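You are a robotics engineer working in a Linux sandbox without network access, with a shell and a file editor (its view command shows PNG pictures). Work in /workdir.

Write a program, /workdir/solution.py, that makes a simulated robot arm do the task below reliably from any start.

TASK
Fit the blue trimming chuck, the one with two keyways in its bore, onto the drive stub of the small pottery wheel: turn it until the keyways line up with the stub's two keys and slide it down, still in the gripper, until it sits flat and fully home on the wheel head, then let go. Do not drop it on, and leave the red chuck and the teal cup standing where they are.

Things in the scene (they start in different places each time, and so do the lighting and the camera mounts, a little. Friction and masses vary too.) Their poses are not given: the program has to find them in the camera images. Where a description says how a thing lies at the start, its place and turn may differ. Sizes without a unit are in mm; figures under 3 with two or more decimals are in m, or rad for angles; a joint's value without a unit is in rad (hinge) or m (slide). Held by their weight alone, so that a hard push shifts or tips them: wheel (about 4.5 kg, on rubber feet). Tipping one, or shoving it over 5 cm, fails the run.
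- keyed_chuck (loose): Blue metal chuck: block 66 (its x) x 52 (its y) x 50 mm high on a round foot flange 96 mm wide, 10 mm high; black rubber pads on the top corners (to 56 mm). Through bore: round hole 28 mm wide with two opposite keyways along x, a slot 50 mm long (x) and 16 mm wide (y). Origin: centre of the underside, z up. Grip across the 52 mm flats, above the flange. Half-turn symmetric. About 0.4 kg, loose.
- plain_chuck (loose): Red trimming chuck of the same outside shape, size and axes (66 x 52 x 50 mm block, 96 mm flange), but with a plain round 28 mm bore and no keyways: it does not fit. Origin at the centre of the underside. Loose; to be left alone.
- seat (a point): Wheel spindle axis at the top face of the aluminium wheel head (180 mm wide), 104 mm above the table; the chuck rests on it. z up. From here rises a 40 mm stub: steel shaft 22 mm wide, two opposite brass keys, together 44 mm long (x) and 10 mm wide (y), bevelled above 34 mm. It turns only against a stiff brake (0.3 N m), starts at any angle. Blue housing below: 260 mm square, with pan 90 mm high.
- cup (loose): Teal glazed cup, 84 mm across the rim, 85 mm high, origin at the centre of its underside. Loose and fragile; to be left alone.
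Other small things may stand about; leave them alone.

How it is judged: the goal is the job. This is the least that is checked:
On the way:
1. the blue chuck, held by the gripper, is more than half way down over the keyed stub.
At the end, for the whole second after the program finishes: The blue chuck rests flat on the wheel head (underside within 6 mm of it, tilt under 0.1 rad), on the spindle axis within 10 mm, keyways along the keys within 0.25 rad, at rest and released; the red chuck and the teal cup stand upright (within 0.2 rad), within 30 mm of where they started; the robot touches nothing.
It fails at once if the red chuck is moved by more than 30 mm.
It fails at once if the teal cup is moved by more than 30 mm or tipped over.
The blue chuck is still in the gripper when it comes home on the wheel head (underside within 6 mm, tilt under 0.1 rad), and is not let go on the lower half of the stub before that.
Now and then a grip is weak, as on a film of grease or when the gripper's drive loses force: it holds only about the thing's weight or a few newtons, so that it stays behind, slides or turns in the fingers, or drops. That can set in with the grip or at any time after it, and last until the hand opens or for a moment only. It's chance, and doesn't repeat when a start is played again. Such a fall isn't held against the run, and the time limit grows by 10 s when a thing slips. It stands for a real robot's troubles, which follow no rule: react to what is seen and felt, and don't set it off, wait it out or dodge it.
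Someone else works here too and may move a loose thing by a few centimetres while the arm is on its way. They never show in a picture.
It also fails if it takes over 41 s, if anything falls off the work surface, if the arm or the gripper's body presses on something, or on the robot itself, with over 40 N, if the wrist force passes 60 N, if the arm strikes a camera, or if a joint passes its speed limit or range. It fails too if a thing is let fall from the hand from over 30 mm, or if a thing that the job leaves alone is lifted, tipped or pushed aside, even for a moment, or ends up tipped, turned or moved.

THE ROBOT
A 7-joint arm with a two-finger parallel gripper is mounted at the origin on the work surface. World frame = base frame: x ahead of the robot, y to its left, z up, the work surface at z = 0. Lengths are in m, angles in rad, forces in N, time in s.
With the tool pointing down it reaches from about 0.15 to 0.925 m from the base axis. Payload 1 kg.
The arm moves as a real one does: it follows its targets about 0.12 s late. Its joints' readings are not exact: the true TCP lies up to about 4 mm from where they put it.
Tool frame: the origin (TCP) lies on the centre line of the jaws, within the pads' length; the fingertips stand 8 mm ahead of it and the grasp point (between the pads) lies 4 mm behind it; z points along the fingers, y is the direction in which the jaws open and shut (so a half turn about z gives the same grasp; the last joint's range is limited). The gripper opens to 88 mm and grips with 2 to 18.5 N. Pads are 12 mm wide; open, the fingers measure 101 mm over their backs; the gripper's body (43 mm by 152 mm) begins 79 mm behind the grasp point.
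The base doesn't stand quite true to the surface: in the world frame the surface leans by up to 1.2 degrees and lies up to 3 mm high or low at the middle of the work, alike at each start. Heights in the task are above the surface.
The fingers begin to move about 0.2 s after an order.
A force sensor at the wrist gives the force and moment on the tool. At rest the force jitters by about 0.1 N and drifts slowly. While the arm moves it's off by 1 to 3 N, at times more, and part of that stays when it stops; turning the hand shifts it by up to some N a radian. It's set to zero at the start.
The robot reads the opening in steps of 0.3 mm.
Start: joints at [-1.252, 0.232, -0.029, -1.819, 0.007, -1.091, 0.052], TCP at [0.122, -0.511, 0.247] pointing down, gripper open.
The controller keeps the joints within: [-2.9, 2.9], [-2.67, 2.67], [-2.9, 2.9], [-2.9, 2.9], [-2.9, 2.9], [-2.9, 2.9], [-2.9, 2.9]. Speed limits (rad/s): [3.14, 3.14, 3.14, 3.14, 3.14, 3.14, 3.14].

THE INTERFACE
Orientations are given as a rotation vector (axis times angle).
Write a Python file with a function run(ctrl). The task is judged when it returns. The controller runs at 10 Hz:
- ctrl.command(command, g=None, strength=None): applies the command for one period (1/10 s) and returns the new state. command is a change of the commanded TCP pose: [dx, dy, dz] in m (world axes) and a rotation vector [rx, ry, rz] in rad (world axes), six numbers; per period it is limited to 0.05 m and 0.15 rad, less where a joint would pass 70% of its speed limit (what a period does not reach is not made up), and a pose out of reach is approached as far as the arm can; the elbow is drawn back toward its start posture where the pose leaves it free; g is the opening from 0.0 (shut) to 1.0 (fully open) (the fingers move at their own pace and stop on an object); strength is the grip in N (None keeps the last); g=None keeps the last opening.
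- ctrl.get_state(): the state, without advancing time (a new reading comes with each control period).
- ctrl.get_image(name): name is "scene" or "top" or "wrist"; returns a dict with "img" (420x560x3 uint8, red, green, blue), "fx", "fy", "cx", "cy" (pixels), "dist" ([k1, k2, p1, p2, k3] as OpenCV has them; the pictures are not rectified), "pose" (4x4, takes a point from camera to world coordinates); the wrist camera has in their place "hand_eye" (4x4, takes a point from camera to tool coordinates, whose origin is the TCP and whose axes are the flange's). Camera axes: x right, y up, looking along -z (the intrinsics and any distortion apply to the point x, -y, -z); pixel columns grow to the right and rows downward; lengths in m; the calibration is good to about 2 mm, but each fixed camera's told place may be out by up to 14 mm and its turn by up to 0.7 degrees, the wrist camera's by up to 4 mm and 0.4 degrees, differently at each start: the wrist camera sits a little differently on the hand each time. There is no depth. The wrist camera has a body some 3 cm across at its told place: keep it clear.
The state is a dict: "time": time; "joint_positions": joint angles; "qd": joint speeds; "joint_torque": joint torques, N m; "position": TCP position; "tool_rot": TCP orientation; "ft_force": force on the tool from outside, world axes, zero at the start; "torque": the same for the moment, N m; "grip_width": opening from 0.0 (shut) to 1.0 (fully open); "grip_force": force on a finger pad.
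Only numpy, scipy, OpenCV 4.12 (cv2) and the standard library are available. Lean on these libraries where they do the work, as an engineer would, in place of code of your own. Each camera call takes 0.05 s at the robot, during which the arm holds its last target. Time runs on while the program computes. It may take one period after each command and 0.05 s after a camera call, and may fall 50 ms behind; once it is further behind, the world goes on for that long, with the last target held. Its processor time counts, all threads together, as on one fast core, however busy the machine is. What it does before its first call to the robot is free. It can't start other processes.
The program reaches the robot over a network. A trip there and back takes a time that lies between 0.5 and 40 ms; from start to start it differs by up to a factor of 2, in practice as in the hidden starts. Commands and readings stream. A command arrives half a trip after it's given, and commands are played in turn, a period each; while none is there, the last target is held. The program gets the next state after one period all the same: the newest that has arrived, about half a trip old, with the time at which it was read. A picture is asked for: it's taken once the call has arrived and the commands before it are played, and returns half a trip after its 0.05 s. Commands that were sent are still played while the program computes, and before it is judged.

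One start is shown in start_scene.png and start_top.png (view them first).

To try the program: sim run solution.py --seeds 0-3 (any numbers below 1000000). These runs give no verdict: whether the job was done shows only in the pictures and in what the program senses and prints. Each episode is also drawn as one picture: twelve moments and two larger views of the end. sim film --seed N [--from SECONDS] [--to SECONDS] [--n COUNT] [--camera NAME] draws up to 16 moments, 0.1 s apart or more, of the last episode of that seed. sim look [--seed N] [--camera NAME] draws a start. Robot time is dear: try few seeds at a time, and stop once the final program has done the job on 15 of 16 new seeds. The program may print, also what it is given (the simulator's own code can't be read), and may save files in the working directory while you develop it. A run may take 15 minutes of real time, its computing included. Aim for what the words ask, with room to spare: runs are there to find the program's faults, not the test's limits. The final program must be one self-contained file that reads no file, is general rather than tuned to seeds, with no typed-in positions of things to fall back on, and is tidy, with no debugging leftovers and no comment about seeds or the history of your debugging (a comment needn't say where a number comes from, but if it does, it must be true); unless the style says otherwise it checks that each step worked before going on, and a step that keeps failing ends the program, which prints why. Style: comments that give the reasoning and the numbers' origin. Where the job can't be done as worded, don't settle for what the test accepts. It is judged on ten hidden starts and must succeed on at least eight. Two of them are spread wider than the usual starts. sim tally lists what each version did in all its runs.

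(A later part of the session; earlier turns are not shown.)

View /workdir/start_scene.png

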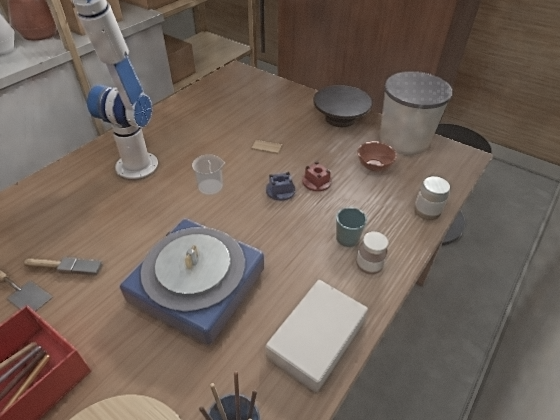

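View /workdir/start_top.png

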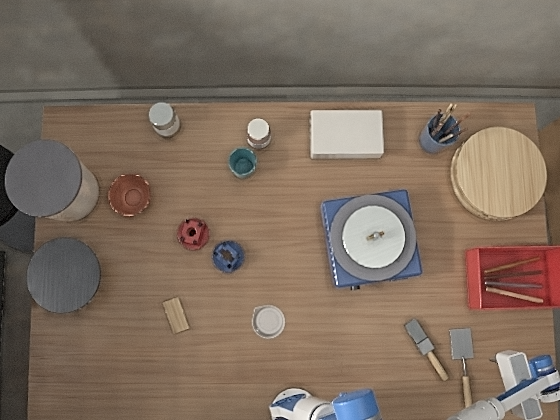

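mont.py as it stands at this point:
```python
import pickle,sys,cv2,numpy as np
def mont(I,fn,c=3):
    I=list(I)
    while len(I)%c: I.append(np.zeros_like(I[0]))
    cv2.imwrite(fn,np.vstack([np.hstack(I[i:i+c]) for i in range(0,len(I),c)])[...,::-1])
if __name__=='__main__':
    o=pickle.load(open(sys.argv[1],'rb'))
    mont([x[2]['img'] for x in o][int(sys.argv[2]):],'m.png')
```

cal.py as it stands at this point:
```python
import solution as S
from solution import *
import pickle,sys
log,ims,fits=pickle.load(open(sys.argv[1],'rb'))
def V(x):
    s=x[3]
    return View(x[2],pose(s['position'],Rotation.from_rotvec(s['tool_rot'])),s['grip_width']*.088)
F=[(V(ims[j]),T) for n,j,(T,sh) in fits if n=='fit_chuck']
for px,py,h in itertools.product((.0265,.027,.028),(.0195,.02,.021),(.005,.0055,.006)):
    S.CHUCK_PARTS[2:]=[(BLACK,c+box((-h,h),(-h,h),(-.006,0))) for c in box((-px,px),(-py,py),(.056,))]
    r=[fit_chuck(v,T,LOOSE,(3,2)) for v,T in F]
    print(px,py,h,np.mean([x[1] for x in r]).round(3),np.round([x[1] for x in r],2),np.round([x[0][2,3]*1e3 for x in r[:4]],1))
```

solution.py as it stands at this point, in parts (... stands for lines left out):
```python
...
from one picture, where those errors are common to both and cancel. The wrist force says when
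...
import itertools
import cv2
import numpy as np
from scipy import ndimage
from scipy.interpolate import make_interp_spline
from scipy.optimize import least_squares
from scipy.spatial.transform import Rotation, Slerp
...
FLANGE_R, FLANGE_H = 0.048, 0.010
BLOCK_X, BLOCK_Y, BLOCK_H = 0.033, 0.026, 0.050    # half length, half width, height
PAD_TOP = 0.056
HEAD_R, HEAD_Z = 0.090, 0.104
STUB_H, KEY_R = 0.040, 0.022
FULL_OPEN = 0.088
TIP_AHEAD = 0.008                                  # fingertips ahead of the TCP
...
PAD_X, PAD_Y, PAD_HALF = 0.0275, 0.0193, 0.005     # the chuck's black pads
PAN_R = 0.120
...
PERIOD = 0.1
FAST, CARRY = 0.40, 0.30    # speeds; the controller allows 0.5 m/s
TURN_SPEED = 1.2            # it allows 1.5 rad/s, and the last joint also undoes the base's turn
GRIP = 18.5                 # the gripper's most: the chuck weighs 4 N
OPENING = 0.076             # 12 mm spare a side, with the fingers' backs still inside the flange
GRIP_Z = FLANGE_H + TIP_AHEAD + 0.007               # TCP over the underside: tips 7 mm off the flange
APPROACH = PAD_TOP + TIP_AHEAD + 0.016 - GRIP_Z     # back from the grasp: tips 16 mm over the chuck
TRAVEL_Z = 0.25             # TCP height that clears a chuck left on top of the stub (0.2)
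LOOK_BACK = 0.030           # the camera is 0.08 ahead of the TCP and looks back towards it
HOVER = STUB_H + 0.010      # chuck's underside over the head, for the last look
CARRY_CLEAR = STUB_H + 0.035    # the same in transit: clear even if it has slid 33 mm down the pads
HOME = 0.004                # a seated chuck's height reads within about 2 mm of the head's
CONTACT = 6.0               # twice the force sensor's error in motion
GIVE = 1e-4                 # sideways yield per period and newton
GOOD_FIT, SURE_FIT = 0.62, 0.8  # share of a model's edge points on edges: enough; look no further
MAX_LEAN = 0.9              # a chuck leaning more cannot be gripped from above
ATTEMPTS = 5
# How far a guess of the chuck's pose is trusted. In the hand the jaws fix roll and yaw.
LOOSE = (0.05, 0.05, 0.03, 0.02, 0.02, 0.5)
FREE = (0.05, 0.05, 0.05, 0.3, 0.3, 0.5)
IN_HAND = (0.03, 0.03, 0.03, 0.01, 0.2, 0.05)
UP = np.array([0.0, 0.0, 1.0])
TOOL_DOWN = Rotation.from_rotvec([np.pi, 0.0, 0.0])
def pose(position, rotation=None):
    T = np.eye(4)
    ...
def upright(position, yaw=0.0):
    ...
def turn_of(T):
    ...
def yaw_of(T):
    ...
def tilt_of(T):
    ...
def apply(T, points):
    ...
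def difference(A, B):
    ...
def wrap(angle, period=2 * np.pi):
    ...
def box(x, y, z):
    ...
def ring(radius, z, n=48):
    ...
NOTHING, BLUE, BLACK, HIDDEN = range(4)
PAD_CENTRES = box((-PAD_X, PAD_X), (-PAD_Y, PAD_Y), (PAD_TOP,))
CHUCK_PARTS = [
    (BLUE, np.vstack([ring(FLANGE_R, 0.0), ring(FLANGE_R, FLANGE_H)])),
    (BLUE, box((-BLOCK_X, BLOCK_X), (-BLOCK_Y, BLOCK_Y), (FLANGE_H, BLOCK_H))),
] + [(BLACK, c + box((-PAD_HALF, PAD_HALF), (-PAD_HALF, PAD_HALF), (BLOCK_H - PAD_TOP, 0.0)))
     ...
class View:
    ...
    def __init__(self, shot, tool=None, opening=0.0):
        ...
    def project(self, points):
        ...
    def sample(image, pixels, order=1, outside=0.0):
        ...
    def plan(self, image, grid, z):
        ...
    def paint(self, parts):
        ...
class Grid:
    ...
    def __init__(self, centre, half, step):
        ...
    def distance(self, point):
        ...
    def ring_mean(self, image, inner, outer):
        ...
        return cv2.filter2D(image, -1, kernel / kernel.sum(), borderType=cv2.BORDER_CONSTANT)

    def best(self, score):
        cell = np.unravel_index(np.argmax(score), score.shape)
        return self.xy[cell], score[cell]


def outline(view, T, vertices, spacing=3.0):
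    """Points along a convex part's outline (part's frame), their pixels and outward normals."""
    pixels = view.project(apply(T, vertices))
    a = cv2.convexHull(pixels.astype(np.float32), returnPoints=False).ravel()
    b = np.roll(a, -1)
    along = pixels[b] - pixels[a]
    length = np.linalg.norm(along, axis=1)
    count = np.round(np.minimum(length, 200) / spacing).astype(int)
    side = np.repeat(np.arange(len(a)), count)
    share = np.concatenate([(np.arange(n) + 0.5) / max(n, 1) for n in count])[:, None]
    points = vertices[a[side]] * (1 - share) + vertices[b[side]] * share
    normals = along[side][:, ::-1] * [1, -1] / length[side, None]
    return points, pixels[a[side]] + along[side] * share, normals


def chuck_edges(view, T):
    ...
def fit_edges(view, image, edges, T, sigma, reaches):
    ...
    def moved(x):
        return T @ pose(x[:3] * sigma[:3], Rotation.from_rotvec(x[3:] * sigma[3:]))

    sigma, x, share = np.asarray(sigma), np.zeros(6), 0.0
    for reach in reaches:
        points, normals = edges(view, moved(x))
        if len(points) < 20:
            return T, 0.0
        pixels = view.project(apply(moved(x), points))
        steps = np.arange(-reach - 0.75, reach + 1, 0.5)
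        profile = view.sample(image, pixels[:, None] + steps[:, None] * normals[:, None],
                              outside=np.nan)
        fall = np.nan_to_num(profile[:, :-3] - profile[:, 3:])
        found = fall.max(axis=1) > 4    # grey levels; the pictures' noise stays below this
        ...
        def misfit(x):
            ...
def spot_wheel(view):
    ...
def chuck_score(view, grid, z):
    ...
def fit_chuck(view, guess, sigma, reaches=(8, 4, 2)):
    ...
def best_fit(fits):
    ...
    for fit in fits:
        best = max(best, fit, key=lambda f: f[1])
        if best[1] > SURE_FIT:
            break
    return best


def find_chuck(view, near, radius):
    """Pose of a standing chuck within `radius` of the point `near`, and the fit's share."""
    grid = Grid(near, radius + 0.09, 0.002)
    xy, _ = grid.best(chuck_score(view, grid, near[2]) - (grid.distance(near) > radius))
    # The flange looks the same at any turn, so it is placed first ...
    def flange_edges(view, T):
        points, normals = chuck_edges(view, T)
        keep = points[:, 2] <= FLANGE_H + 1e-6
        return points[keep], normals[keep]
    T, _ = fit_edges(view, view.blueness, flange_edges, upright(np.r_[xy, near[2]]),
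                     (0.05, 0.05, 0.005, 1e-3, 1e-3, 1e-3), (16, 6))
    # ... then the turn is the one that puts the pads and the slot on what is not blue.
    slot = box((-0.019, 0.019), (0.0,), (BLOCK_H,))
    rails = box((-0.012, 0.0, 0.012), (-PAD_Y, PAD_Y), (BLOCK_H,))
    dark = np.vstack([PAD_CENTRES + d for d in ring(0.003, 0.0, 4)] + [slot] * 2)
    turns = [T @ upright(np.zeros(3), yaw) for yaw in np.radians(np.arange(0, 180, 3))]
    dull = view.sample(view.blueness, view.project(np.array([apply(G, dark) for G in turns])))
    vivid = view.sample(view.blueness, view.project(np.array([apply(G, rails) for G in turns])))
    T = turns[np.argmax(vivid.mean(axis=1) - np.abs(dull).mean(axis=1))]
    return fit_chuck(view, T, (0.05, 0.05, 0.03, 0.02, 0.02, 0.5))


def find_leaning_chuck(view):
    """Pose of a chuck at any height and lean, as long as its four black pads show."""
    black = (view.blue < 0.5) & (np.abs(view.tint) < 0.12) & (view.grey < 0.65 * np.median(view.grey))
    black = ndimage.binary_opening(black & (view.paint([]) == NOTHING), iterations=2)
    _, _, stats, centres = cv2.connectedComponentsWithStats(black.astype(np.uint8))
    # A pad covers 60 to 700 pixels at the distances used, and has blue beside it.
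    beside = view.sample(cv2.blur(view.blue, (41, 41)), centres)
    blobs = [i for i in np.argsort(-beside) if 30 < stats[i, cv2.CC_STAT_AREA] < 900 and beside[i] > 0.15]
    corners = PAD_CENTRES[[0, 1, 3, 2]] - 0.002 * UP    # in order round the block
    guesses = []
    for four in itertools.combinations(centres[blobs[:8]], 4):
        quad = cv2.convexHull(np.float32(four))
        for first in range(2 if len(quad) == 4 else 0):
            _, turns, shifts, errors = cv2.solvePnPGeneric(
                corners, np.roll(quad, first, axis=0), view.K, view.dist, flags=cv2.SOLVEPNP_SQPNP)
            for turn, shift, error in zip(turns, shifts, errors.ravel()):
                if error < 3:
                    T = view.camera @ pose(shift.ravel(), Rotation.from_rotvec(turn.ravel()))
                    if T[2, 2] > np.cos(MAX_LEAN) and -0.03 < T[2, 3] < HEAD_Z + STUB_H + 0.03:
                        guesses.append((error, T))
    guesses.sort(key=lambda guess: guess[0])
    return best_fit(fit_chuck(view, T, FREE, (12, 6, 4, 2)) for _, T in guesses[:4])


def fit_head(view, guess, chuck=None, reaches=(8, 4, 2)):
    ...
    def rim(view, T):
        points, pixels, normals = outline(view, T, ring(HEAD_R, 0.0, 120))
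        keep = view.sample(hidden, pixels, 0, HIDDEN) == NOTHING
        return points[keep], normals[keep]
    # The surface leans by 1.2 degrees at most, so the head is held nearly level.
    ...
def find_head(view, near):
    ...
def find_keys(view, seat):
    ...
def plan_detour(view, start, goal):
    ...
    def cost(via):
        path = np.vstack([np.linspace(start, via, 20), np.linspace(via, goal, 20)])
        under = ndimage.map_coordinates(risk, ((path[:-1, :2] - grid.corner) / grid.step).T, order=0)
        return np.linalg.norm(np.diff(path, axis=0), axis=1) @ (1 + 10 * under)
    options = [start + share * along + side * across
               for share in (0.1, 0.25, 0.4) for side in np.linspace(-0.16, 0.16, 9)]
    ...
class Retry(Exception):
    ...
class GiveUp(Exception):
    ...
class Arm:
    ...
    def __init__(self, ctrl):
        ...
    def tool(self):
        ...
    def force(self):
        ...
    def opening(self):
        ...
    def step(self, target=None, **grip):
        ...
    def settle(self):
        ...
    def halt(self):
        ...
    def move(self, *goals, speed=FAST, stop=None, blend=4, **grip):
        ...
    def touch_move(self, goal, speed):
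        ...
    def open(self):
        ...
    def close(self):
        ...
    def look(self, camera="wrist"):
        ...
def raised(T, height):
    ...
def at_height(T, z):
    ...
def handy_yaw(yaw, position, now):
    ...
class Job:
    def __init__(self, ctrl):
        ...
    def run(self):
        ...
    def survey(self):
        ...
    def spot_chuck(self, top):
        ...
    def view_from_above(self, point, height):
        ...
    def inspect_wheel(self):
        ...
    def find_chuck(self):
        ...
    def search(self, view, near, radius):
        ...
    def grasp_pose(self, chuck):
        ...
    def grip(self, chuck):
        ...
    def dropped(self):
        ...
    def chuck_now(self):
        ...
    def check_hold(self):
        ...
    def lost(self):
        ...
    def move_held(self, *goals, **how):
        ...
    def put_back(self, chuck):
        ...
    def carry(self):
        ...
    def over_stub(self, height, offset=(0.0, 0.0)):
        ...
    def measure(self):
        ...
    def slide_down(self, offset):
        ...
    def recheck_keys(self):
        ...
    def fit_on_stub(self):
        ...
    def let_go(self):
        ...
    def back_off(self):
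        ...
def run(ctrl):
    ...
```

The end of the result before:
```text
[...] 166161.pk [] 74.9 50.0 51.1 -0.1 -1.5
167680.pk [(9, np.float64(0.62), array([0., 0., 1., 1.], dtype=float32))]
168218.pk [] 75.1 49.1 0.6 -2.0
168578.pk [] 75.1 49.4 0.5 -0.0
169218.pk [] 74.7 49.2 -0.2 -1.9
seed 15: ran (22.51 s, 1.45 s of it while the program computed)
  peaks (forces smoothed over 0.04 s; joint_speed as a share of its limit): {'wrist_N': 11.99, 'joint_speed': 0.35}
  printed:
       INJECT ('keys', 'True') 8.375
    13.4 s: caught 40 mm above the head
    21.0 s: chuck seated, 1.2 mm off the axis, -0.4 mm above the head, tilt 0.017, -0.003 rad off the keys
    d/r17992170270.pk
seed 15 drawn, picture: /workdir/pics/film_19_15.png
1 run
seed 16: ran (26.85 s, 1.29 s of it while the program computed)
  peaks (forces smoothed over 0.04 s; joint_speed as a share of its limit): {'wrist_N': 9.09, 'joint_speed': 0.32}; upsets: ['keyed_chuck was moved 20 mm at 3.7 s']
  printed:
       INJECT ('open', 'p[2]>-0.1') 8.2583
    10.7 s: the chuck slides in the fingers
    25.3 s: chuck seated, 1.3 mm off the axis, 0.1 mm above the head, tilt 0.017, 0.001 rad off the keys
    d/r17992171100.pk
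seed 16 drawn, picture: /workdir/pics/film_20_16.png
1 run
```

```bash
cd /workdir; sed -i 's/GOOD_FIT, SURE_FIT = 0.62, 0.8 /GOOD_FIT, SURE_FIT = 0.56, 0.8 /' solution.py; sed -n 1,75p solution.py; sed -n '/^class Job/,$p' solution.py; awk 'length>104{print FILENAME": "FNR}' solution.py
cat > t6.py <<'E'
from solution import *
import pickle,glob
from mont import mont
I=[]
for f in sorted(glob.glob('d/r*.pk')):
    log,ims,fits=pickle.load(open(f,'rb'));x=ims[2];s=x[3]
    view=View(x[2],pose(s['position'],Rotation.from_rotvec(s['tool_rot'])),.088);seat=fits[0][2][0]
    grid = Grid(seat, 0.032, 0.0005);w=-view.plan(view.tint, grid, seat[2] + 0.030);w-=np.median(w)
    im=view.plan(view.rgb,grid,seat[2]+.03);im=cv2.resize(im,None,fx=2,fy=2);b=cv2.resize((w>.5*np.percentile(w,98)).astype(np.uint8),None,fx=2,fy=2)
    cv2.drawContours(im,cv2.findContours(b,0,1)[0],-1,(0,255,0),1);k=find_keys(view,seat)
    cv2.line(im,(int(129-120*np.sin(k)),int(129-120*np.cos(k))),(int(129+120*np.sin(k)),int(129+120*np.cos(k))),(255,0,0));I.append(im)
mont(I,'m.png',6)
E
python3 t6.py
```

View /workdir/m.png

```text
"""Fit the blue keyed chuck onto the pottery wheel's drive stub.

The bore leaves 3 mm all round the stub, less than the errors of the cameras' mounts and of
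the arm. So the fixed cameras only say where to look. Poses come from fitting the known shapes
to edges in wrist pictures, and the last fit takes the chuck in the hand and the wheel head
from one picture, where those errors are common to both and cancel. The wrist force says when
the chuck is home. Each step is checked; after a slip the chuck is found and gripped anew.
"""
import itertools

import cv2
import numpy as np
from scipy import ndimage
from scipy.interpolate import make_interp_spline
from scipy.optimize import least_squares
from scipy.spatial.transform import Rotation, Slerp

cv2.setNumThreads(1)

# ---- Sizes from the task description (m) ----
FLANGE_R, FLANGE_H = 0.048, 0.010
BLOCK_X, BLOCK_Y, BLOCK_H = 0.033, 0.026, 0.050    # half length, half width, height
PAD_TOP = 0.056
HEAD_R, HEAD_Z = 0.090, 0.104
STUB_H, KEY_R = 0.040, 0.022
FULL_OPEN = 0.088
TIP_AHEAD = 0.008                                  # fingertips ahead of the TCP

# ---- Sizes measured in wrist pictures (m) ----
PAD_X, PAD_Y, PAD_HALF = 0.0275, 0.0193, 0.005     # the chuck's black pads
PAN_R = 0.120

# ---- Choices (m, s, N, rad) ----
PERIOD = 0.1
FAST, CARRY = 0.40, 0.30    # speeds; the controller allows 0.5 m/s
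TURN_SPEED = 1.2            # it allows 1.5 rad/s, and the last joint also undoes the base's turn
GRIP = 18.5                 # the gripper's most: the chuck weighs 4 N
OPENING = 0.076             # 12 mm spare a side, with the fingers' backs still inside the flange
GRIP_Z = FLANGE_H + TIP_AHEAD + 0.007               # TCP over the underside: tips 7 mm off the flange
APPROACH = PAD_TOP + TIP_AHEAD + 0.016 - GRIP_Z     # back from the grasp: tips 16 mm over the chuck
TRAVEL_Z = 0.25             # TCP height that clears a chuck left on top of the stub (0.2)
LOOK_BACK = 0.030           # the camera is 0.08 ahead of the TCP and looks back towards it
HOVER = STUB_H + 0.010      # chuck's underside over the head, for the last look
CARRY_CLEAR = STUB_H + 0.035    # the same in transit: clear even if it has slid 33 mm down the pads
HOME = 0.004                # a seated chuck's height reads within about 2 mm of the head's
CONTACT = 6.0               # twice the force sensor's error in motion
GIVE = 1e-4                 # sideways yield per period and newton
GOOD_FIT, SURE_FIT = 0.56, 0.8  # share of a model's edge points on edges: enough; look no further
MAX_LEAN = 0.9              # a chuck leaning more cannot be gripped from above
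ATTEMPTS = 5
# How far a guess of the chuck's pose is trusted. In the hand the jaws fix roll and yaw.
LOOSE = (0.05, 0.05, 0.03, 0.02, 0.02, 0.5)
FREE = (0.05, 0.05, 0.05, 0.3, 0.3, 0.5)
IN_HAND = (0.03, 0.03, 0.03, 0.01, 0.2, 0.05)

UP = np.array([0.0, 0.0, 1.0])
TOOL_DOWN = Rotation.from_rotvec([np.pi, 0.0, 0.0])


# ------------------------------------------------------------------ geometry

def pose(position, rotation=None):
    T = np.eye(4)
    T[:3, 3] = position
    if rotation is not None:
        T[:3, :3] = rotation.as_matrix()
    return T


def upright(position, yaw=0.0):
    return pose(position, Rotation.from_rotvec(yaw * UP))


def turn_of(T):
    return Rotation.from_matrix(T[:3, :3])
class Job:
    def __init__(self, ctrl):
        self.arm = Arm(ctrl)
        self.top = None        # the top camera's picture of the untouched scene
        self.seat = None       # centre of the wheel head's face
        self.keys = None       # direction of the keys
        self.last_seen = None  # where to look for the chuck
        self.held = None       # the chuck's pose in the tool frame

    def run(self):
        self.survey()
        self.inspect_wheel()
        for _ in range(ATTEMPTS):
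            try:
                chuck = self.find_chuck()
                self.grip(chuck)
                self.carry()
                self.fit_on_stub()
                self.let_go()
                return
            except Retry as trouble:
                print(f"{self.arm.state['time']:.1f} s: {trouble}")
                self.back_off()
        raise GiveUp(f"the chuck is not on after {ATTEMPTS} attempts")

    # -- finding things

    def survey(self):
        self.top = self.arm.look("top")
        self.seat, score = spot_wheel(self.top)
        if score < 0.05:
            raise GiveUp("no wheel in the top picture")
        self.last_seen = self.spot_chuck(self.top)

    def spot_chuck(self, top):
        """The chuck's rough place on the table, from the fixed cameras."""
        grid = Grid((0.45, 0.0), 0.7, 0.004)
        score = chuck_score(top, grid, 0.0)
        # The arm has blue parts too, but only a thing on the table shows at the same place
        # from both cameras, give or take their mounting errors.
        second = ndimage.maximum_filter(chuck_score(self.arm.look("scene"), grid, 0.0), 25)
        reach = grid.distance(np.zeros(2))
        # The housing's blue corners reach 0.18 from the wheel's axis.
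        possible = (reach > 0.22) & (reach < 0.85) & (grid.distance(self.seat) > 0.18)
        xy, value = grid.best(score * (1 + np.maximum(second, 0)) * possible)
        if value < 0.3:
            raise GiveUp("no blue chuck in the top picture")
        return np.r_[xy, 0.0]

    def view_from_above(self, point, height):
        """Put the camera nearly over `point`, the TCP `height` above the table, and look."""
        yaw = np.clip(yaw_of(self.arm.tool), *(np.arctan2(point[1], point[0]) + np.array([-0.9, 0.9])))
        goal = upright(np.r_[point[:2], height], yaw) @ pose((-LOOK_BACK, 0, 0), TOOL_DOWN)
        self.arm.move(goal)
        return self.arm.look()

    def inspect_wheel(self):
        for height in (TRAVEL_Z, TRAVEL_Z - 0.02, TRAVEL_Z + 0.03):
            view = self.view_from_above(self.seat, height)
            seat, share = find_head(view, self.seat)
            if share > GOOD_FIT:
                self.seat, self.keys = seat, find_keys(view, seat)
                if self.keys is not None:
                    return
        raise GiveUp("cannot make out the wheel head and its keys")

    def find_chuck(self):
        """Look where the chuck was last seen, then from higher up, then where the fixed cameras say."""
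        for height, spot in ((TRAVEL_Z, False), (TRAVEL_Z + 0.08, False), (TRAVEL_Z, True)):
            if spot:
                self.last_seen = self.spot_chuck(self.arm.look("top"))
            view = self.view_from_above(self.last_seen, height)
            chuck, share = self.search(view, self.last_seen, 0.6 * height)
            if share > GOOD_FIT:
                self.last_seen = chuck[:3, 3]
                return chuck
        raise GiveUp("no chuck in sight that can be gripped from above; it may have fallen over")

    def search(self, view, near, radius):
        """Look for the chuck on the table, then where and how a fall may have left it."""
        ways = [lambda: find_chuck(view, np.r_[near[:2], 0.0], radius),
                lambda: find_leaning_chuck(view)]
        if np.linalg.norm((near - self.seat)[:2]) < HEAD_R + radius:
            ways += [lambda: find_chuck(view, self.seat, HEAD_R),
                     lambda: find_chuck(view, self.seat + STUB_H * UP, HEAD_R)]
        return best_fit(way() for way in ways)

    # -- picking up

    def grasp_pose(self, chuck):
        """The chuck's pose (turned by a half turn if that suits the wrist) and the grasp on it."""
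        yaw = handy_yaw(yaw_of(chuck), chuck[:3, 3], yaw_of(self.arm.tool))
        if abs(wrap(yaw - yaw_of(chuck))) > np.pi / 2:
            chuck = chuck @ upright(np.zeros(3), np.pi)
        # A small tilt is the fit's noise; the hand only follows a real one.
        level = chuck if tilt_of(chuck) > 0.06 else upright(chuck[:3, 3], yaw)
        return chuck, level @ pose(GRIP_Z * UP, TOOL_DOWN)

    def grip(self, chuck):
        arm = self.arm
        # Somebody may move the chuck: go down only after a look from just above it agrees.
        for _ in range(4):
            chuck, grasp = self.grasp_pose(chuck)
            above = grasp @ pose(-APPROACH * UP)
            route = [above]
            if arm.tool[2, 3] > above[2, 3] + 0.08:
                route.insert(0, raised(above, 0.06))    # done turning while clear of the cup
            arm.move(*route, g=OPENING / FULL_OPEN, blend=3)
            view = arm.look()
            seen, share = fit_chuck(view, chuck, LOOSE)
            if share < SURE_FIT:
                seen, share = self.search(view, chuck[:3, 3], 0.08)
            if share < GOOD_FIT:
                raise Retry("lost sight of the chuck on the way down")
            chuck, grasp = self.grasp_pose(seen)
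            self.last_seen = chuck[:3, 3]
            shift, turn = difference(above, grasp @ pose(-APPROACH * UP))
            if shift < 0.007 and turn < 0.08:
                break
        else:
            raise Retry("the chuck does not stay put")
        if not arm.touch_move(grasp, 0.045):
            raise Retry("the fingers met something on the way down")
        seen, share = fit_chuck(arm.look(), chuck, LOOSE)
        if share < GOOD_FIT or difference(seen, chuck)[0] > 0.008:
            raise Retry("the chuck is not between the fingers")
        arm.close()
        if abs(arm.opening - 2 * BLOCK_Y) > 0.004 or arm.state["grip_force"] < GRIP / 2:
            raise Retry(f"bad grip: {arm.opening * 1e3:.0f} mm, {arm.state['grip_force']:.0f} N")
        # The jaws centre and square the chuck; along them and in height it stays as seen.
        x, _, z = apply(np.linalg.inv(arm.tool), seen[:3, 3])
        self.held = pose((x, 0, z), TOOL_DOWN)
        self.check_hold()

    def dropped(self):
        return self.arm.opening < 2 * BLOCK_Y - 0.008

    def chuck_now(self):
        return self.arm.tool @ self.held

    def check_hold(self):
        """Measure the chuck in the hand again. Returns the picture and whether it has slipped."""
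        if self.dropped():
            self.lost()
        view = self.arm.look()
        # Between flat pads it can slide along the fingers, or swing about the jaws' axis.
        slips = [(0, 0), (0.012, 0), (-0.007, 0), (0.024, 0), (0.006, 0.25), (0.006, -0.25)]
        chuck, share = best_fit(
            fit_chuck(view, view.tool @ pose(slide * UP, Rotation.from_rotvec([0, swing, 0])) @ self.held,
                      IN_HAND) for slide, swing in slips)
        if share < GOOD_FIT:
            return view, True
        before, self.held = self.held, np.linalg.inv(view.tool) @ chuck
        shift, turn = difference(before, self.held)
        return view, shift > 0.004 or turn > 0.08

    def lost(self):
        self.last_seen = self.chuck_now()[:3, 3]
        self.arm.settle()
        raise Retry("the chuck slipped out of the hand")

    def move_held(self, *goals, **how):
        if not self.arm.move(*goals, stop=self.dropped, **how):
            self.lost()

    def put_back(self, chuck):
        """Set a slipping chuck down where it stood, to grip it afresh."""
        down = chuck @ np.linalg.inv(self.held)
        self.move_held(raised(down, 0.008), speed=CARRY)
        self.arm.touch_move(raised(down, -0.002), 0.02)
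        raise Retry("the chuck slides in the fingers")

    def carry(self):
        """Lift the chuck and bring it over the stub, keyways along the keys."""
        arm = self.arm
        stood = self.chuck_now()
        start, yaw = stood[:3, 3], yaw_of(stood)
        final_yaw = handy_yaw(self.keys, self.seat, yaw)
        high = self.seat[2] + CARRY_CLEAR
        away = np.linalg.norm((start - self.seat)[:2])
        # A weak grip shows on a short lift, from which a fall does no harm. The lift is along
        # the bore, which also draws the chuck off the stub if it has fallen onto that.
        self.move_held(arm.target @ pose(-0.02 * UP), speed=0.06, blend=2)
        if self.check_hold()[1]:
            self.put_back(stood)
        if away < 0.2:
            self.move_held(raised(arm.target, max(0.0, high - self.chuck_now()[2, 3])), speed=0.08)
            route = []
        else:
            via = plan_detour(self.top, np.r_[start[:2], high], np.r_[self.seat[:2], high])
            route = [upright(np.r_[start[:2], high - 0.03], yaw),
                     upright(via, yaw + 0.35 * (final_yaw - yaw))]
        route.append(upright(np.r_[self.seat[:2], high], final_yaw))
        self.move_held(*(T @ np.linalg.inv(self.held) for T in route), speed=CARRY)

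    # -- fitting

    def over_stub(self, height, offset=(0.0, 0.0)):
        """The tool pose that holds the chuck lined up with the stub, `height` above the head."""
        yaw = handy_yaw(self.keys, self.seat, yaw_of(self.chuck_now()))
        return upright(self.seat, yaw) @ pose((*offset, height)) @ np.linalg.inv(self.held)

    def measure(self):
        """Chuck and wheel head from one picture. Returns the chuck's height over the head."""
        view, _ = self.check_hold()
        seat, share = fit_head(view, self.seat, self.chuck_now(), (12, 4, 2))
        if share > GOOD_FIT and np.linalg.norm(seat - self.seat) < 0.02:
            self.seat = seat
        return self.chuck_now()[2, 3] - self.seat[2]

    def slide_down(self, offset):
        """Lower the chuck until it meets something, giving way to sideways forces."""
        arm = self.arm
        line = self.over_stub(0.0, offset)[:3, 3]
        unloaded = arm.force
        while True:
            push = arm.force - unloaded
            height = arm.target[2, 3] - line[2]
            # A weak grip lets the hand slide on until its fingertips meet the flange.
            if push[2] > CONTACT or height < -0.012 or self.dropped():
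                break
            side = np.linalg.norm(push[:2])
            if side > 3.0:    # the sensor is off by up to 3 N while the arm moves
                line[:2] += push[:2] / side * min(GIVE * (side - 3.0), 0.001)
            # Slow where it may land, on the stub's tip and on the head, as the arm stops late.
            speed = np.interp(height, (0.005, 0.012, STUB_H - 0.014, STUB_H - 0.008),
                              (0.015, 0.045, 0.045, 0.025))
            correction = 0.25 * (line[:2] - arm.tool[:2, 3])
            arm.step(pose(np.r_[correction, -speed * PERIOD]) @ arm.target)
        arm.halt()

    def recheck_keys(self):
        """A knock can turn the wheel: draw the chuck aside until the camera sees the keys."""
        over = self.over_stub(CARRY_CLEAR)
        self.move_held(over, over @ pose((-0.065, 0, 0)), speed=0.15, blend=2)
        keys = find_keys(self.arm.look(), self.seat)
        if keys is not None:
            self.keys = keys
        self.move_held(self.over_stub(CARRY_CLEAR), speed=0.15, blend=2)

    def fit_on_stub(self):
        # Should it keep catching on the tip, the later tries go 2.5 mm to each side.
        offsets = 0.0025 * np.array([(0, 0), (0, 0), (1, 0), (-1, 0), (0, 1), (0, -1)])
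        for attempt, offset in enumerate(offsets):
            for _ in range(3):
                self.measure()
                shift, turn = difference(self.arm.tool, self.over_stub(HOVER, offset))
                if shift < 0.003 and turn < 0.03:    # slide_down takes out the rest
                    break
                self.move_held(self.over_stub(HOVER, offset), speed=0.15, blend=2)
            self.slide_down(offset)
            height = self.measure()
            if height < HOME and tilt_of(self.chuck_now()) < 0.07:
                return
            print(f"{self.arm.state['time']:.1f} s: caught {height * 1e3:.0f} mm above the head")
            self.move_held(raised(self.arm.target, HOVER - height), speed=0.06, blend=2)
            if attempt == 0:
                self.recheck_keys()
        raise GiveUp("the chuck does not go onto the stub; still holding it")

    def let_go(self):
        arm = self.arm
        expected = self.chuck_now()
        self.last_seen = expected[:3, 3]
        arm.open()
        arm.move(raised(arm.target, APPROACH + 0.01), speed=0.15, blend=2)
        view = arm.look()
        chuck, share = fit_chuck(view, expected, LOOSE)
        seat, _ = fit_head(view, self.seat, chuck)
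        place = chuck[:3, 3] - seat
        turn = wrap(yaw_of(chuck) - self.keys, np.pi)
        report = (f"{np.linalg.norm(place[:2]) * 1e3:.1f} mm off the axis, {place[2] * 1e3:.1f} mm "
                  f"above the head, tilt {tilt_of(chuck):.3f}, {turn:.3f} rad off the keys")
        if (share < GOOD_FIT or place[2] > HOME or np.linalg.norm(place[:2]) > 0.007
                or tilt_of(chuck) > 0.07):
            raise Retry(f"the chuck does not look seated: {report}")
        print(f"{arm.state['time']:.1f} s: chuck seated, {report}")

    def back_off(self):
        """Open the hand and draw it clear along the fingers."""
        self.held = None
        self.arm.open()
        if self.arm.tool[2, 3] < TRAVEL_Z - 0.02:
            clear = self.arm.target @ pose(-APPROACH * UP)
            self.arm.move(clear, at_height(clear, max(TRAVEL_Z, clear[2, 3])))


def run(ctrl):
    try:
        Job(ctrl).run()
    except GiveUp as why:
        print(f"Stopped: {why}")
solution.py: 324
solution.py: 670
```

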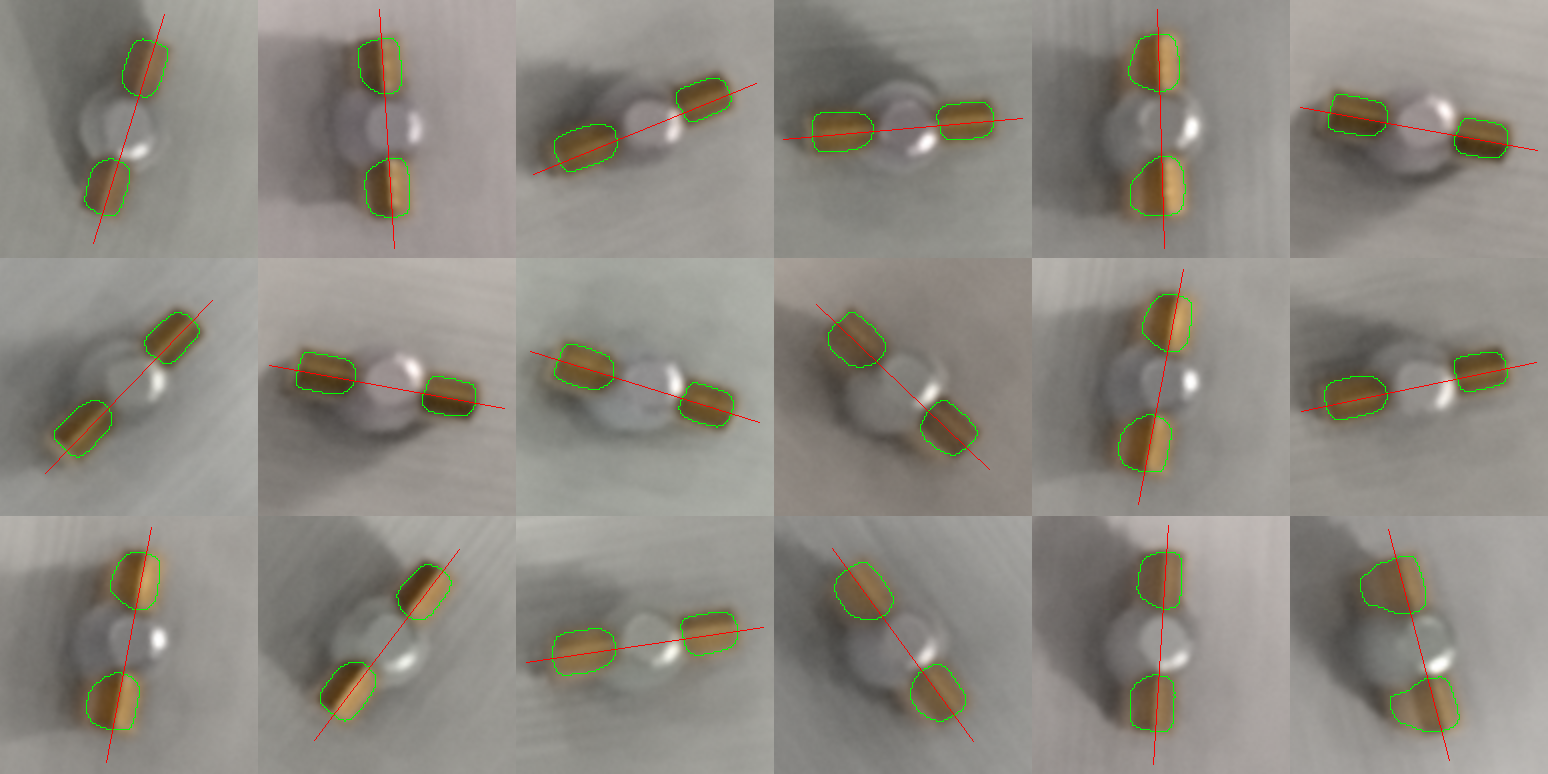

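```bash
cd /workdir; python3 - <<'E'
s=open('solution.py').read()
def rep(a,b,n=1):
    global s
    assert s.count(a)==n,(a,s.count(a))
    s=s.replace(a,b)
rep("def find_chuck(view","def find_standing_chuck(view")
rep("lambda: find_chuck(","lambda: find_standing_chuck(",3)
rep("self.find_chuck()","self.locate_chuck()");rep("def find_chuck(self)","def locate_chuck(self)")
rep('''                seen, share = self.search(view, chuck[:3, 3], 0.08)''','''                seen, share = best_fit([(seen, share), self.search(view, chuck[:3, 3], 0.08)])''')
rep("Grid((0.45, 0.0), 0.7, 0.004)","WORK_AREA",2)
rep('''def outline(view''','''WORK_AREA = Grid((0.45, 0.0), 0.7, 0.004)    # the table within reach; 4 mm is about a top-camera pixel


def outline(view''')
rep("        if score < 0.05:","        if score < 0.12:    # in trial pictures the wheel scored over 0.3, all else under 0.1")
rep("        if value < 0.3:","        if value < 0.3:    # in trial pictures the chuck scored 1 to 2")
rep("# A pad covers 60 to 700 pixels at the distances used, and has blue beside it.","# A pad covers some 40 to 400 pixels at the distances used, and has blue beside it.")
rep('''    blobs = [i for i in np.argsort(-beside) if 30 < stats[i, cv2.CC_STAT_AREA] < 900 and beside[i] > 0.15]
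''','''    area = stats[:, cv2.CC_STAT_AREA]
    blobs = [i for i in np.argsort(-beside) if 30 < area[i] < 900 and beside[i] > 0.15]
''')
rep("# grey levels; the pictures' noise stays below this","# grey levels; anything fainter is not taken for an edge")
rep('''        chuck, share = best_fit(
            fit_chuck(view, view.tool @ pose(slide * UP, Rotation.from_rotvec([0, swing, 0])) @ self.held,
                      IN_HAND) for slide, swing in slips)
''','''        guesses = (view.tool @ pose(slide * UP, Rotation.from_rotvec([0, swing, 0])) @ self.held
                   for slide, swing in slips)
        chuck, share = best_fit(fit_chuck(view, guess, IN_HAND) for guess in guesses)
''')
rep('''        yaw = np.clip(yaw_of(self.arm.tool), *(np.arctan2(point[1], point[0]) + np.array([-0.9, 0.9])))
''','''        # Keeping the last joint near its middle leaves room for the turn to the grasp.
        outward = np.arctan2(point[1], point[0])
        yaw = outward + np.clip(wrap(yaw_of(self.arm.tool) - outward), -0.9, 0.9)
''')
rep('''        if not arm.touch_move(grasp, 0.045):''','''        # The arm gives about 3 N/mm and stops some 0.25 s late: about 35 N at worst at this speed.
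        if not arm.touch_move(grasp, 0.045):''')
rep('''        if away < 0.2:
''','''        if away < 0.2:    # on or beside the wheel: rise slowly and clear it before moving across
''')
rep('''    # The flange looks the same at any turn, so it is placed first ...
    def flange_edges(view, T):
        points, normals = chuck_edges(view, T)
        keep = points[:, 2] <= FLANGE_H + 1e-6
        return points[keep], normals[keep]
''','''
    def flange_edges(view, T):
        points, normals = chuck_edges(view, T)
        keep = points[:, 2] <= FLANGE_H + 1e-6
        return points[keep], normals[keep]

    # The flange looks the same at any turn, so it is placed first ...
''')
rep('''        return points[keep], normals[keep]
    # The surface''','''        return points[keep], normals[keep]

    # The surface''')
rep('''(1 + 10 * under)
''','''(1 + 10 * under)

''')
rep('''    def grip(self, chuck):
''','''    def grip(self, chuck):
        """Take the chuck across its flats, and measure how it sits in the hand."""
''')
rep('''    def fit_on_stub(self):
''','''    def fit_on_stub(self):
        """Line the chuck up over the stub and slide it home, still gripped."""
''')
rep('''    def let_go(self):
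''','''    def let_go(self):
        """Open the hand, rise clear, and see that the chuck sits as it should."""
''')
rep('''        if (share < GOOD_FIT or place[2] > HOME''','''        if (share < GOOD_FIT or place[2] > HOME''')
open('solution.py','w').write(s)
E
python3 -c "import solution"; sim run solution.py --seeds 200-207
```

```text
seed 200: ran (26.67 s, 0.94 s of it while the program computed)
  peaks (forces smoothed over 0.04 s; joint_speed as a share of its limit): {'wrist_N': 8.41, 'joint_speed': 0.33}
  printed:
    11.0 s: the chuck slides in the fingers
    25.3 s: chuck seated, 0.8 mm off the axis, -0.4 mm above the head, tilt 0.020, 0.001 rad off the keys
seed 201: ran (18.82 s, 1.2 s of it while the program computed)
  peaks (forces smoothed over 0.04 s; joint_speed as a share of its limit): {'wrist_N': 5.18, 'joint_speed': 0.4}
  printed:
    17.4 s: chuck seated, 0.9 mm off the axis, -0.3 mm above the head, tilt 0.018, 0.005 rad off the keys
seed 202: ran (18.89 s, 0.93 s of it while the program computed)
  peaks (forces smoothed over 0.04 s; joint_speed as a share of its limit): {'wrist_N': 8.03, 'joint_speed': 0.3}
  printed:
    17.4 s: chuck seated, 1.8 mm off the axis, -1.8 mm above the head, tilt 0.014, -0.004 rad off the keys
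seed 203: ran (20.79 s, 1.4 s of it while the program computed)
  peaks (forces smoothed over 0.04 s; joint_speed as a share of its limit): {'wrist_N': 5.77, 'joint_speed': 0.36}; upsets: ['keyed_chuck was moved 23 mm at 6.3 s']
  printed:
    19.2 s: chuck seated, 0.6 mm off the axis, -1.2 mm above the head, tilt 0.017, -0.002 rad off the keys
seed 204: ran (18.85 s, 0.34 s of it while the program computed)
  peaks (forces smoothed over 0.04 s; joint_speed as a share of its limit): {'wrist_N': 7.21, 'joint_speed': 0.31}
  printed:
    17.4 s: chuck seated, 0.9 mm off the axis, -2.2 mm above the head, tilt 0.011, -0.005 rad off the keys
seed 205: ran (17.83 s, 0.22 s of it while the program computed)
  peaks (forces smoothed over 0.04 s; joint_speed as a share of its limit): {'wrist_N': 8.11, 'joint_speed': 0.23}; upsets: ['keyed_chuck was moved 21 mm at 4.6 s']
  printed:
    16.4 s: chuck seated, 1.8 mm off the axis, -1.7 mm above the head, tilt 0.013, -0.004 rad off the keys
seed 206: ran (18.32 s, 0.27 s of it while the program computed)
  peaks (forces smoothed over 0.04 s; joint_speed as a share of its limit): {'wrist_N': 6.79, 'joint_speed': 0.46}; upsets: ['keyed_chuck was moved 22 mm at 4.8 s']
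  printed:
    16.9 s: chuck seated, 1.0 mm off the axis, -0.1 mm above the head, tilt 0.019, 0.004 rad off the keys
seed 207: ran (17.22 s)
  peaks (forces smoothed over 0.04 s; joint_speed as a share of its limit): {'wrist_N': 9.23, 'joint_speed': 0.3}; upsets: ['keyed_chuck was moved 16 mm at 3.2 s']
  printed:
    15.8 s: chuck seated, 0.6 mm off the axis, -2.1 mm above the head, tilt 0.005, -0.001 rad off the keys
seed 200 drawn, picture: /workdir/pics/film_28_200.png
seed 201 drawn, picture: /workdir/pics/film_28_201.png
seed 202 drawn, picture: /workdir/pics/film_28_202.png
seed 203 drawn, picture: /workdir/pics/film_28_203.png
seed 204 drawn, picture: /workdir/pics/film_28_204.png
seed 205 drawn, picture: /workdir/pics/film_28_205.png
seed 206 drawn, picture: /workdir/pics/film_28_206.png
seed 207 drawn, picture: /workdir/pics/film_28_207.png
8 run
```

```bash
cd /workdir; sim film --seed 200 --from 8.2 --to 11.2 --n 12 --camera wrist
```

```text
picture: /workdir/pics/part_0_200.png
```

View /workdir/pics/part_0_200.png

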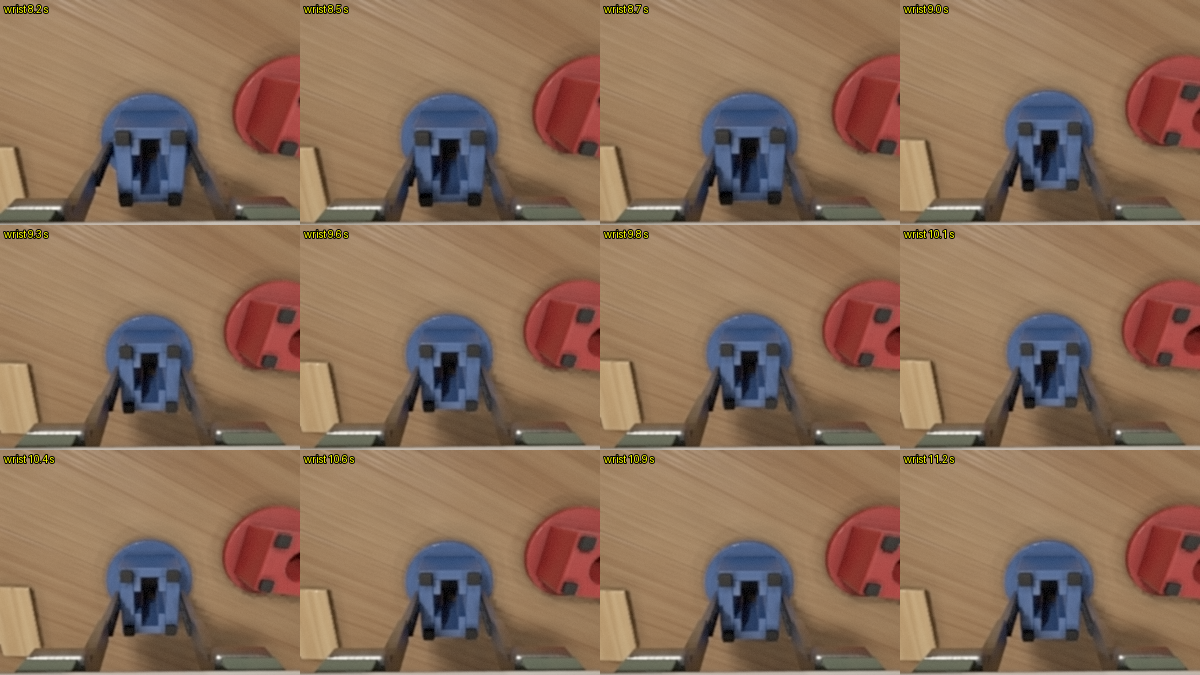

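```bash
cd /workdir; sim run solution.py --seeds 208-215; python3 - <<'E'
import cv2,glob,numpy as np
I=[]
for s in range(200,216):
    im=cv2.imread(glob.glob(f'pics/film_*_{s}.png')[0])[675:]
    I.append(cv2.resize(im,None,fx=.55,fy=.55,interpolation=cv2.INTER_AREA))
I+=[I[0]*0]*2
cv2.imwrite('m.png',np.vstack([np.hstack(I[i:i+3]) for i in range(0,18,3)]))
E
sim tally solution.py
```

View /workdir/m.png

```text
seed 208: ran (19.4 s, 0.42 s of it while the program computed)
  peaks (forces smoothed over 0.04 s; joint_speed as a share of its limit): {'wrist_N': 6.33, 'joint_speed': 0.36}
  printed:
    17.9 s: chuck seated, 1.6 mm off the axis, -0.2 mm above the head, tilt 0.022, 0.002 rad off the keys
seed 209: ran (19.0 s, 0.53 s of it while the program computed)
  peaks (forces smoothed over 0.04 s; joint_speed as a share of its limit): {'wrist_N': 6.2, 'joint_speed': 0.37}
  printed:
    17.6 s: chuck seated, 0.8 mm off the axis, -2.2 mm above the head, tilt 0.010, -0.004 rad off the keys
seed 210: ran (19.77 s, 1.08 s of it while the program computed)
  peaks (forces smoothed over 0.04 s; joint_speed as a share of its limit): {'wrist_N': 9.53, 'joint_speed': 0.42}; upsets: ['keyed_chuck was moved 23 mm at 5.4 s']
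  printed:
    18.4 s: chuck seated, 1.2 mm off the axis, 0.1 mm above the head, tilt 0.018, 0.005 rad off the keys
seed 211: ran (21.62 s, 3.27 s of it while the program computed)
  peaks (forces smoothed over 0.04 s; joint_speed as a share of its limit): {'wrist_N': 9.02, 'joint_speed': 0.34}; upsets: ['keyed_chuck was moved 22 mm at 7.6 s']
  printed:
    20.2 s: chuck seated, 1.9 mm off the axis, -1.0 mm above the head, tilt 0.017, -0.006 rad off the keys
seed 212: ran (17.14 s, 0.39 s of it while the program computed)
  peaks (forces smoothed over 0.04 s; joint_speed as a share of its limit): {'wrist_N': 8.99, 'joint_speed': 0.27}
  printed:
    15.8 s: chuck seated, 1.7 mm off the axis, -1.6 mm above the head, tilt 0.016, -0.005 rad off the keys
seed 213: ran (17.99 s, 0.55 s of it while the program computed)
  peaks (forces smoothed over 0.04 s; joint_speed as a share of its limit): {'wrist_N': 6.15, 'joint_speed': 0.24}
  printed:
    16.6 s: chuck seated, 0.6 mm off the axis, -0.5 mm above the head, tilt 0.019, 0.002 rad off the keys
seed 214: ran (18.43 s, 0.7 s of it while the program computed)
  peaks (forces smoothed over 0.04 s; joint_speed as a share of its limit): {'wrist_N': 7.5, 'joint_speed': 0.38}; upsets: ['keyed_chuck was moved 24 mm at 4.1 s']
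  printed:
    17.0 s: chuck seated, 0.5 mm off the axis, -2.1 mm above the head, tilt 0.019, -0.003 rad off the keys
seed 215: ran (20.17 s, 0.97 s of it while the program computed)
  peaks (forces smoothed over 0.04 s; joint_speed as a share of its limit): {'wrist_N': 8.9, 'joint_speed': 0.38}; upsets: ['keyed_chuck was moved 25 mm at 4.6 s']
  printed:
    18.8 s: chuck seated, 1.6 mm off the axis, -2.1 mm above the head, tilt 0.012, -0.003 rad off the keys
seed 208 drawn, picture: /workdir/pics/film_36_208.png
seed 209 drawn, picture: /workdir/pics/film_36_209.png
seed 210 drawn, picture: /workdir/pics/film_36_210.png
seed 211 drawn, picture: /workdir/pics/film_36_211.png
seed 212 drawn, picture: /workdir/pics/film_36_212.png
seed 213 drawn, picture: /workdir/pics/film_36_213.png
seed 214 drawn, picture: /workdir/pics/film_36_214.png
seed 215 drawn, picture: /workdir/pics/film_36_215.png
8 run
versions 1-4: 9 runs
version 5, dev_6.py: 1 runs, on seeds 6; peak wrist force 7 N, highest fall 37 mm, largest shift of a thing to be left alone 0 mm
version 6, dev_8.py: 1 runs, on seeds 8; peak wrist force 9 N, highest fall 122 mm, largest shift of a thing to be left alone 0 mm
version 7, dev_9.py: 1 runs, on seeds 9; peak wrist force 4 N, highest fall 53 mm, largest shift of a thing to be left alone 0 mm
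version 8, dev_10.py: 1 runs, on seeds 10; peak wrist force 4 N, highest fall 20 mm, largest shift of a thing to be left alone 0 mm
version 9, dev_11.py: 1 runs, on seeds 11; peak wrist force 12 N, highest fall 36 mm, largest shift of a thing to be left alone 0 mm
version 10, dev_10.py: 1 runs, on seeds 10; peak wrist force 4 N, highest fall 24 mm, largest shift of a thing to be left alone 0 mm
version 11, dev_12.py: 1 runs, on seeds 12; peak wrist force 6 N, highest fall 24 mm, largest shift of a thing to be left alone 0 mm
version 12, dev_13.py: 1 runs, on seeds 13; peak wrist force 6 N, highest fall 0 mm, largest shift of a thing to be left alone 0 mm
version 13, dev_14.py: 1 runs, on seeds 14; peak wrist force 6 N, highest fall 0 mm, largest shift of a thing to be left alone 0 mm
version 14, dev_15.py: 1 runs, on seeds 15; peak wrist force 12 N, highest fall 0 mm, largest shift of a thing to be left alone 0 mm
version 15, dev_16.py: 1 runs, on seeds 16; peak wrist force 9 N, highest fall 0 mm, largest shift of a thing to be left alone 0 mm
version 16, solution.py as it stands: 16 runs, on seeds 200-215; peak wrist force 10 N, highest fall 0 mm, largest shift of a thing to be left alone 0 mm
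```

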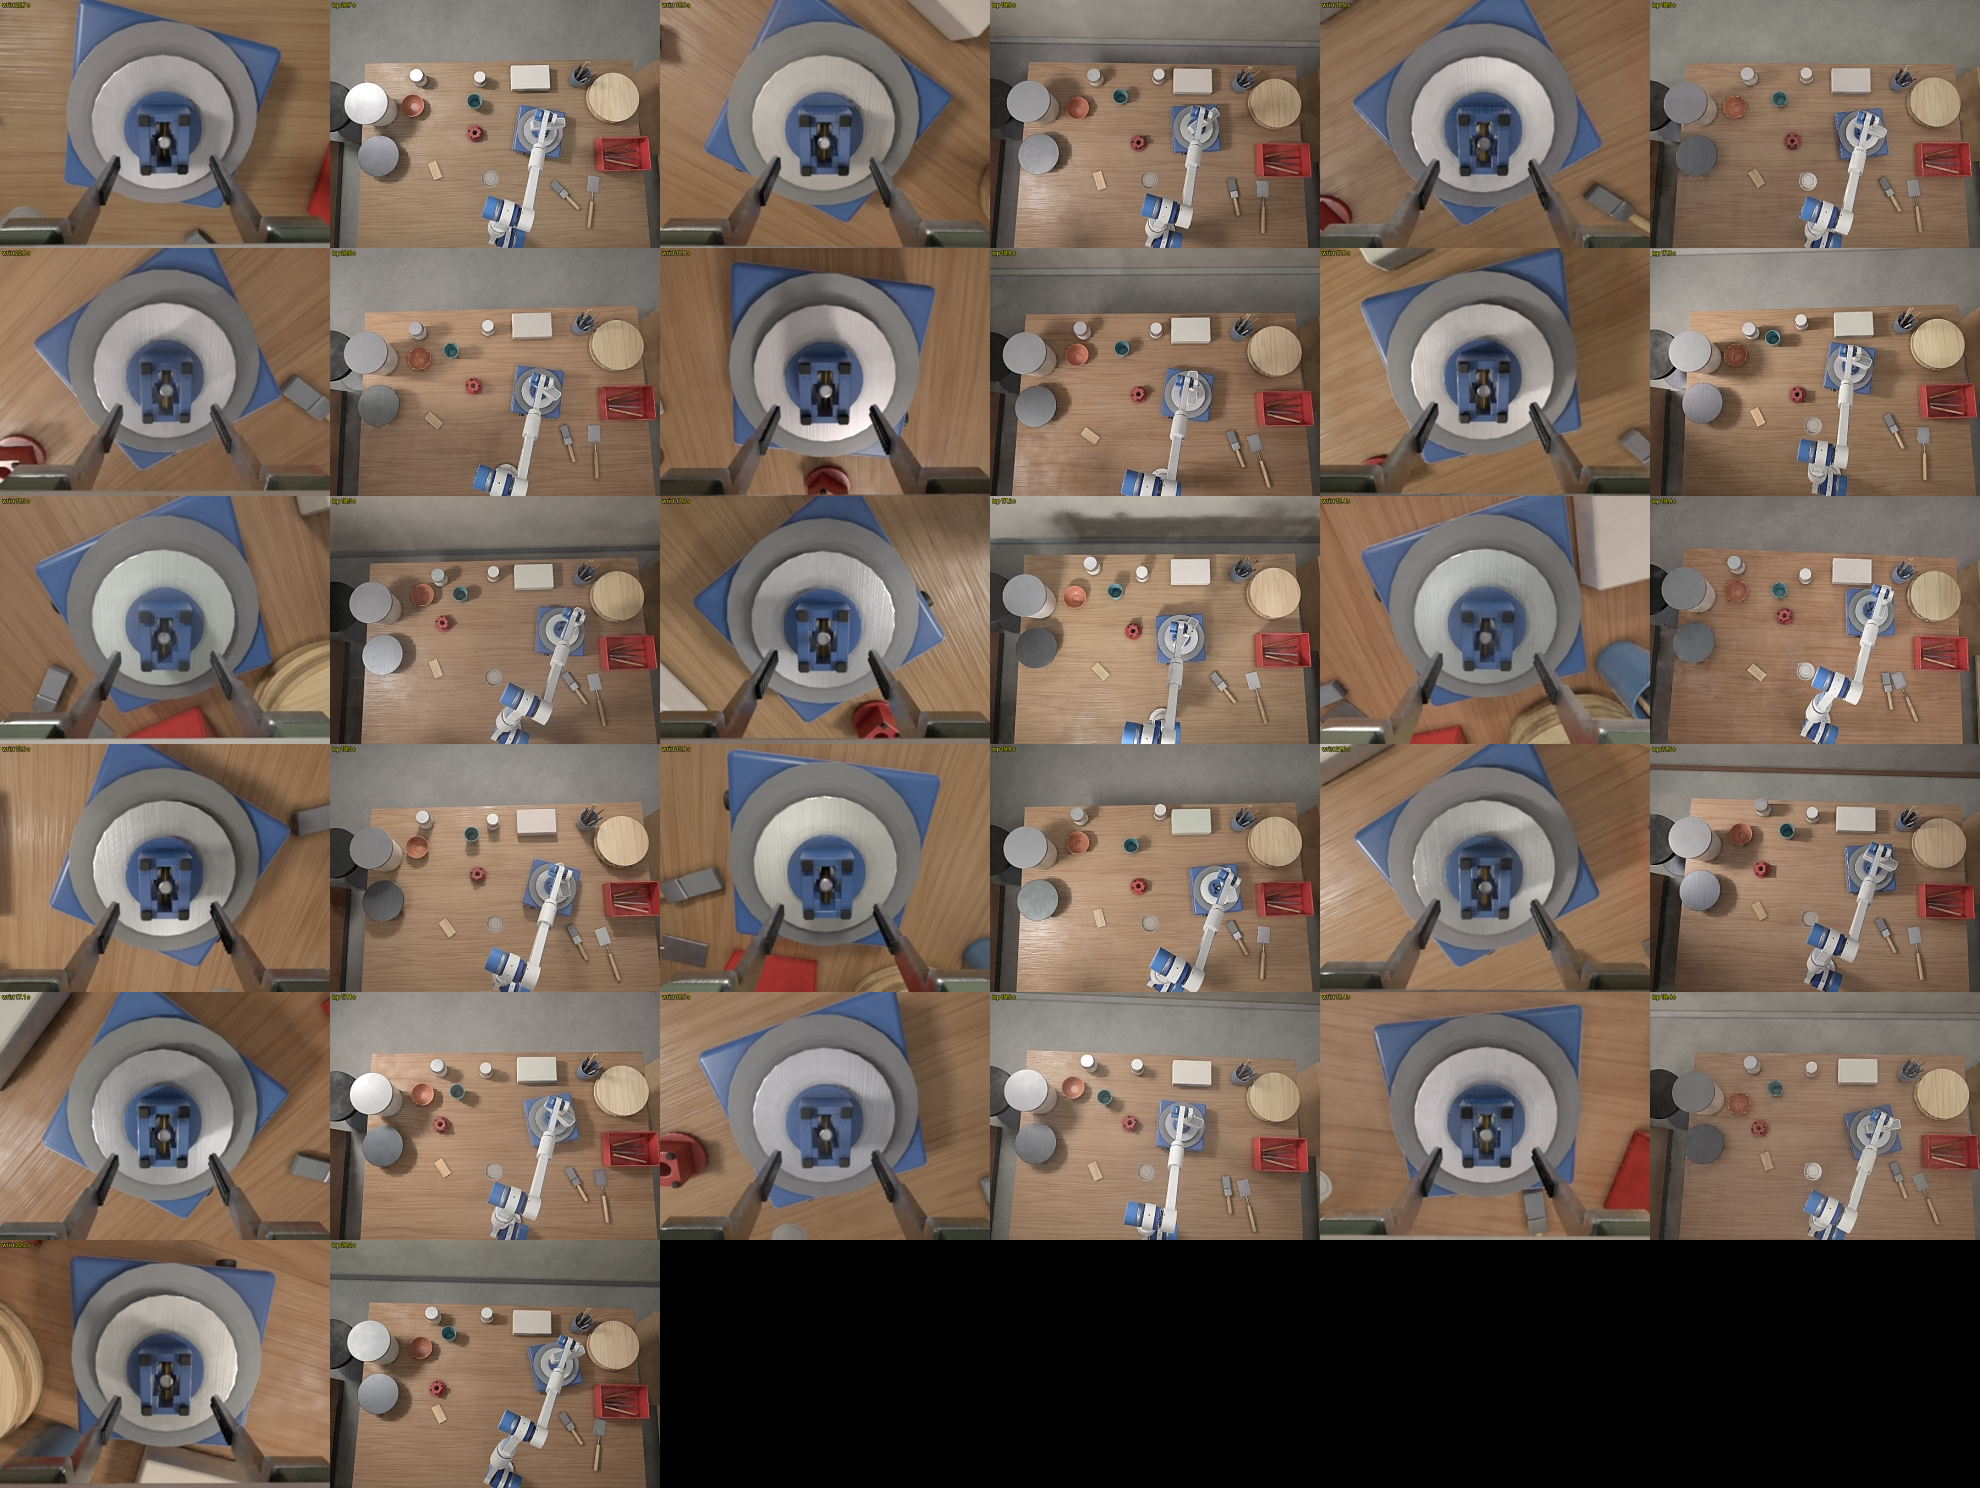

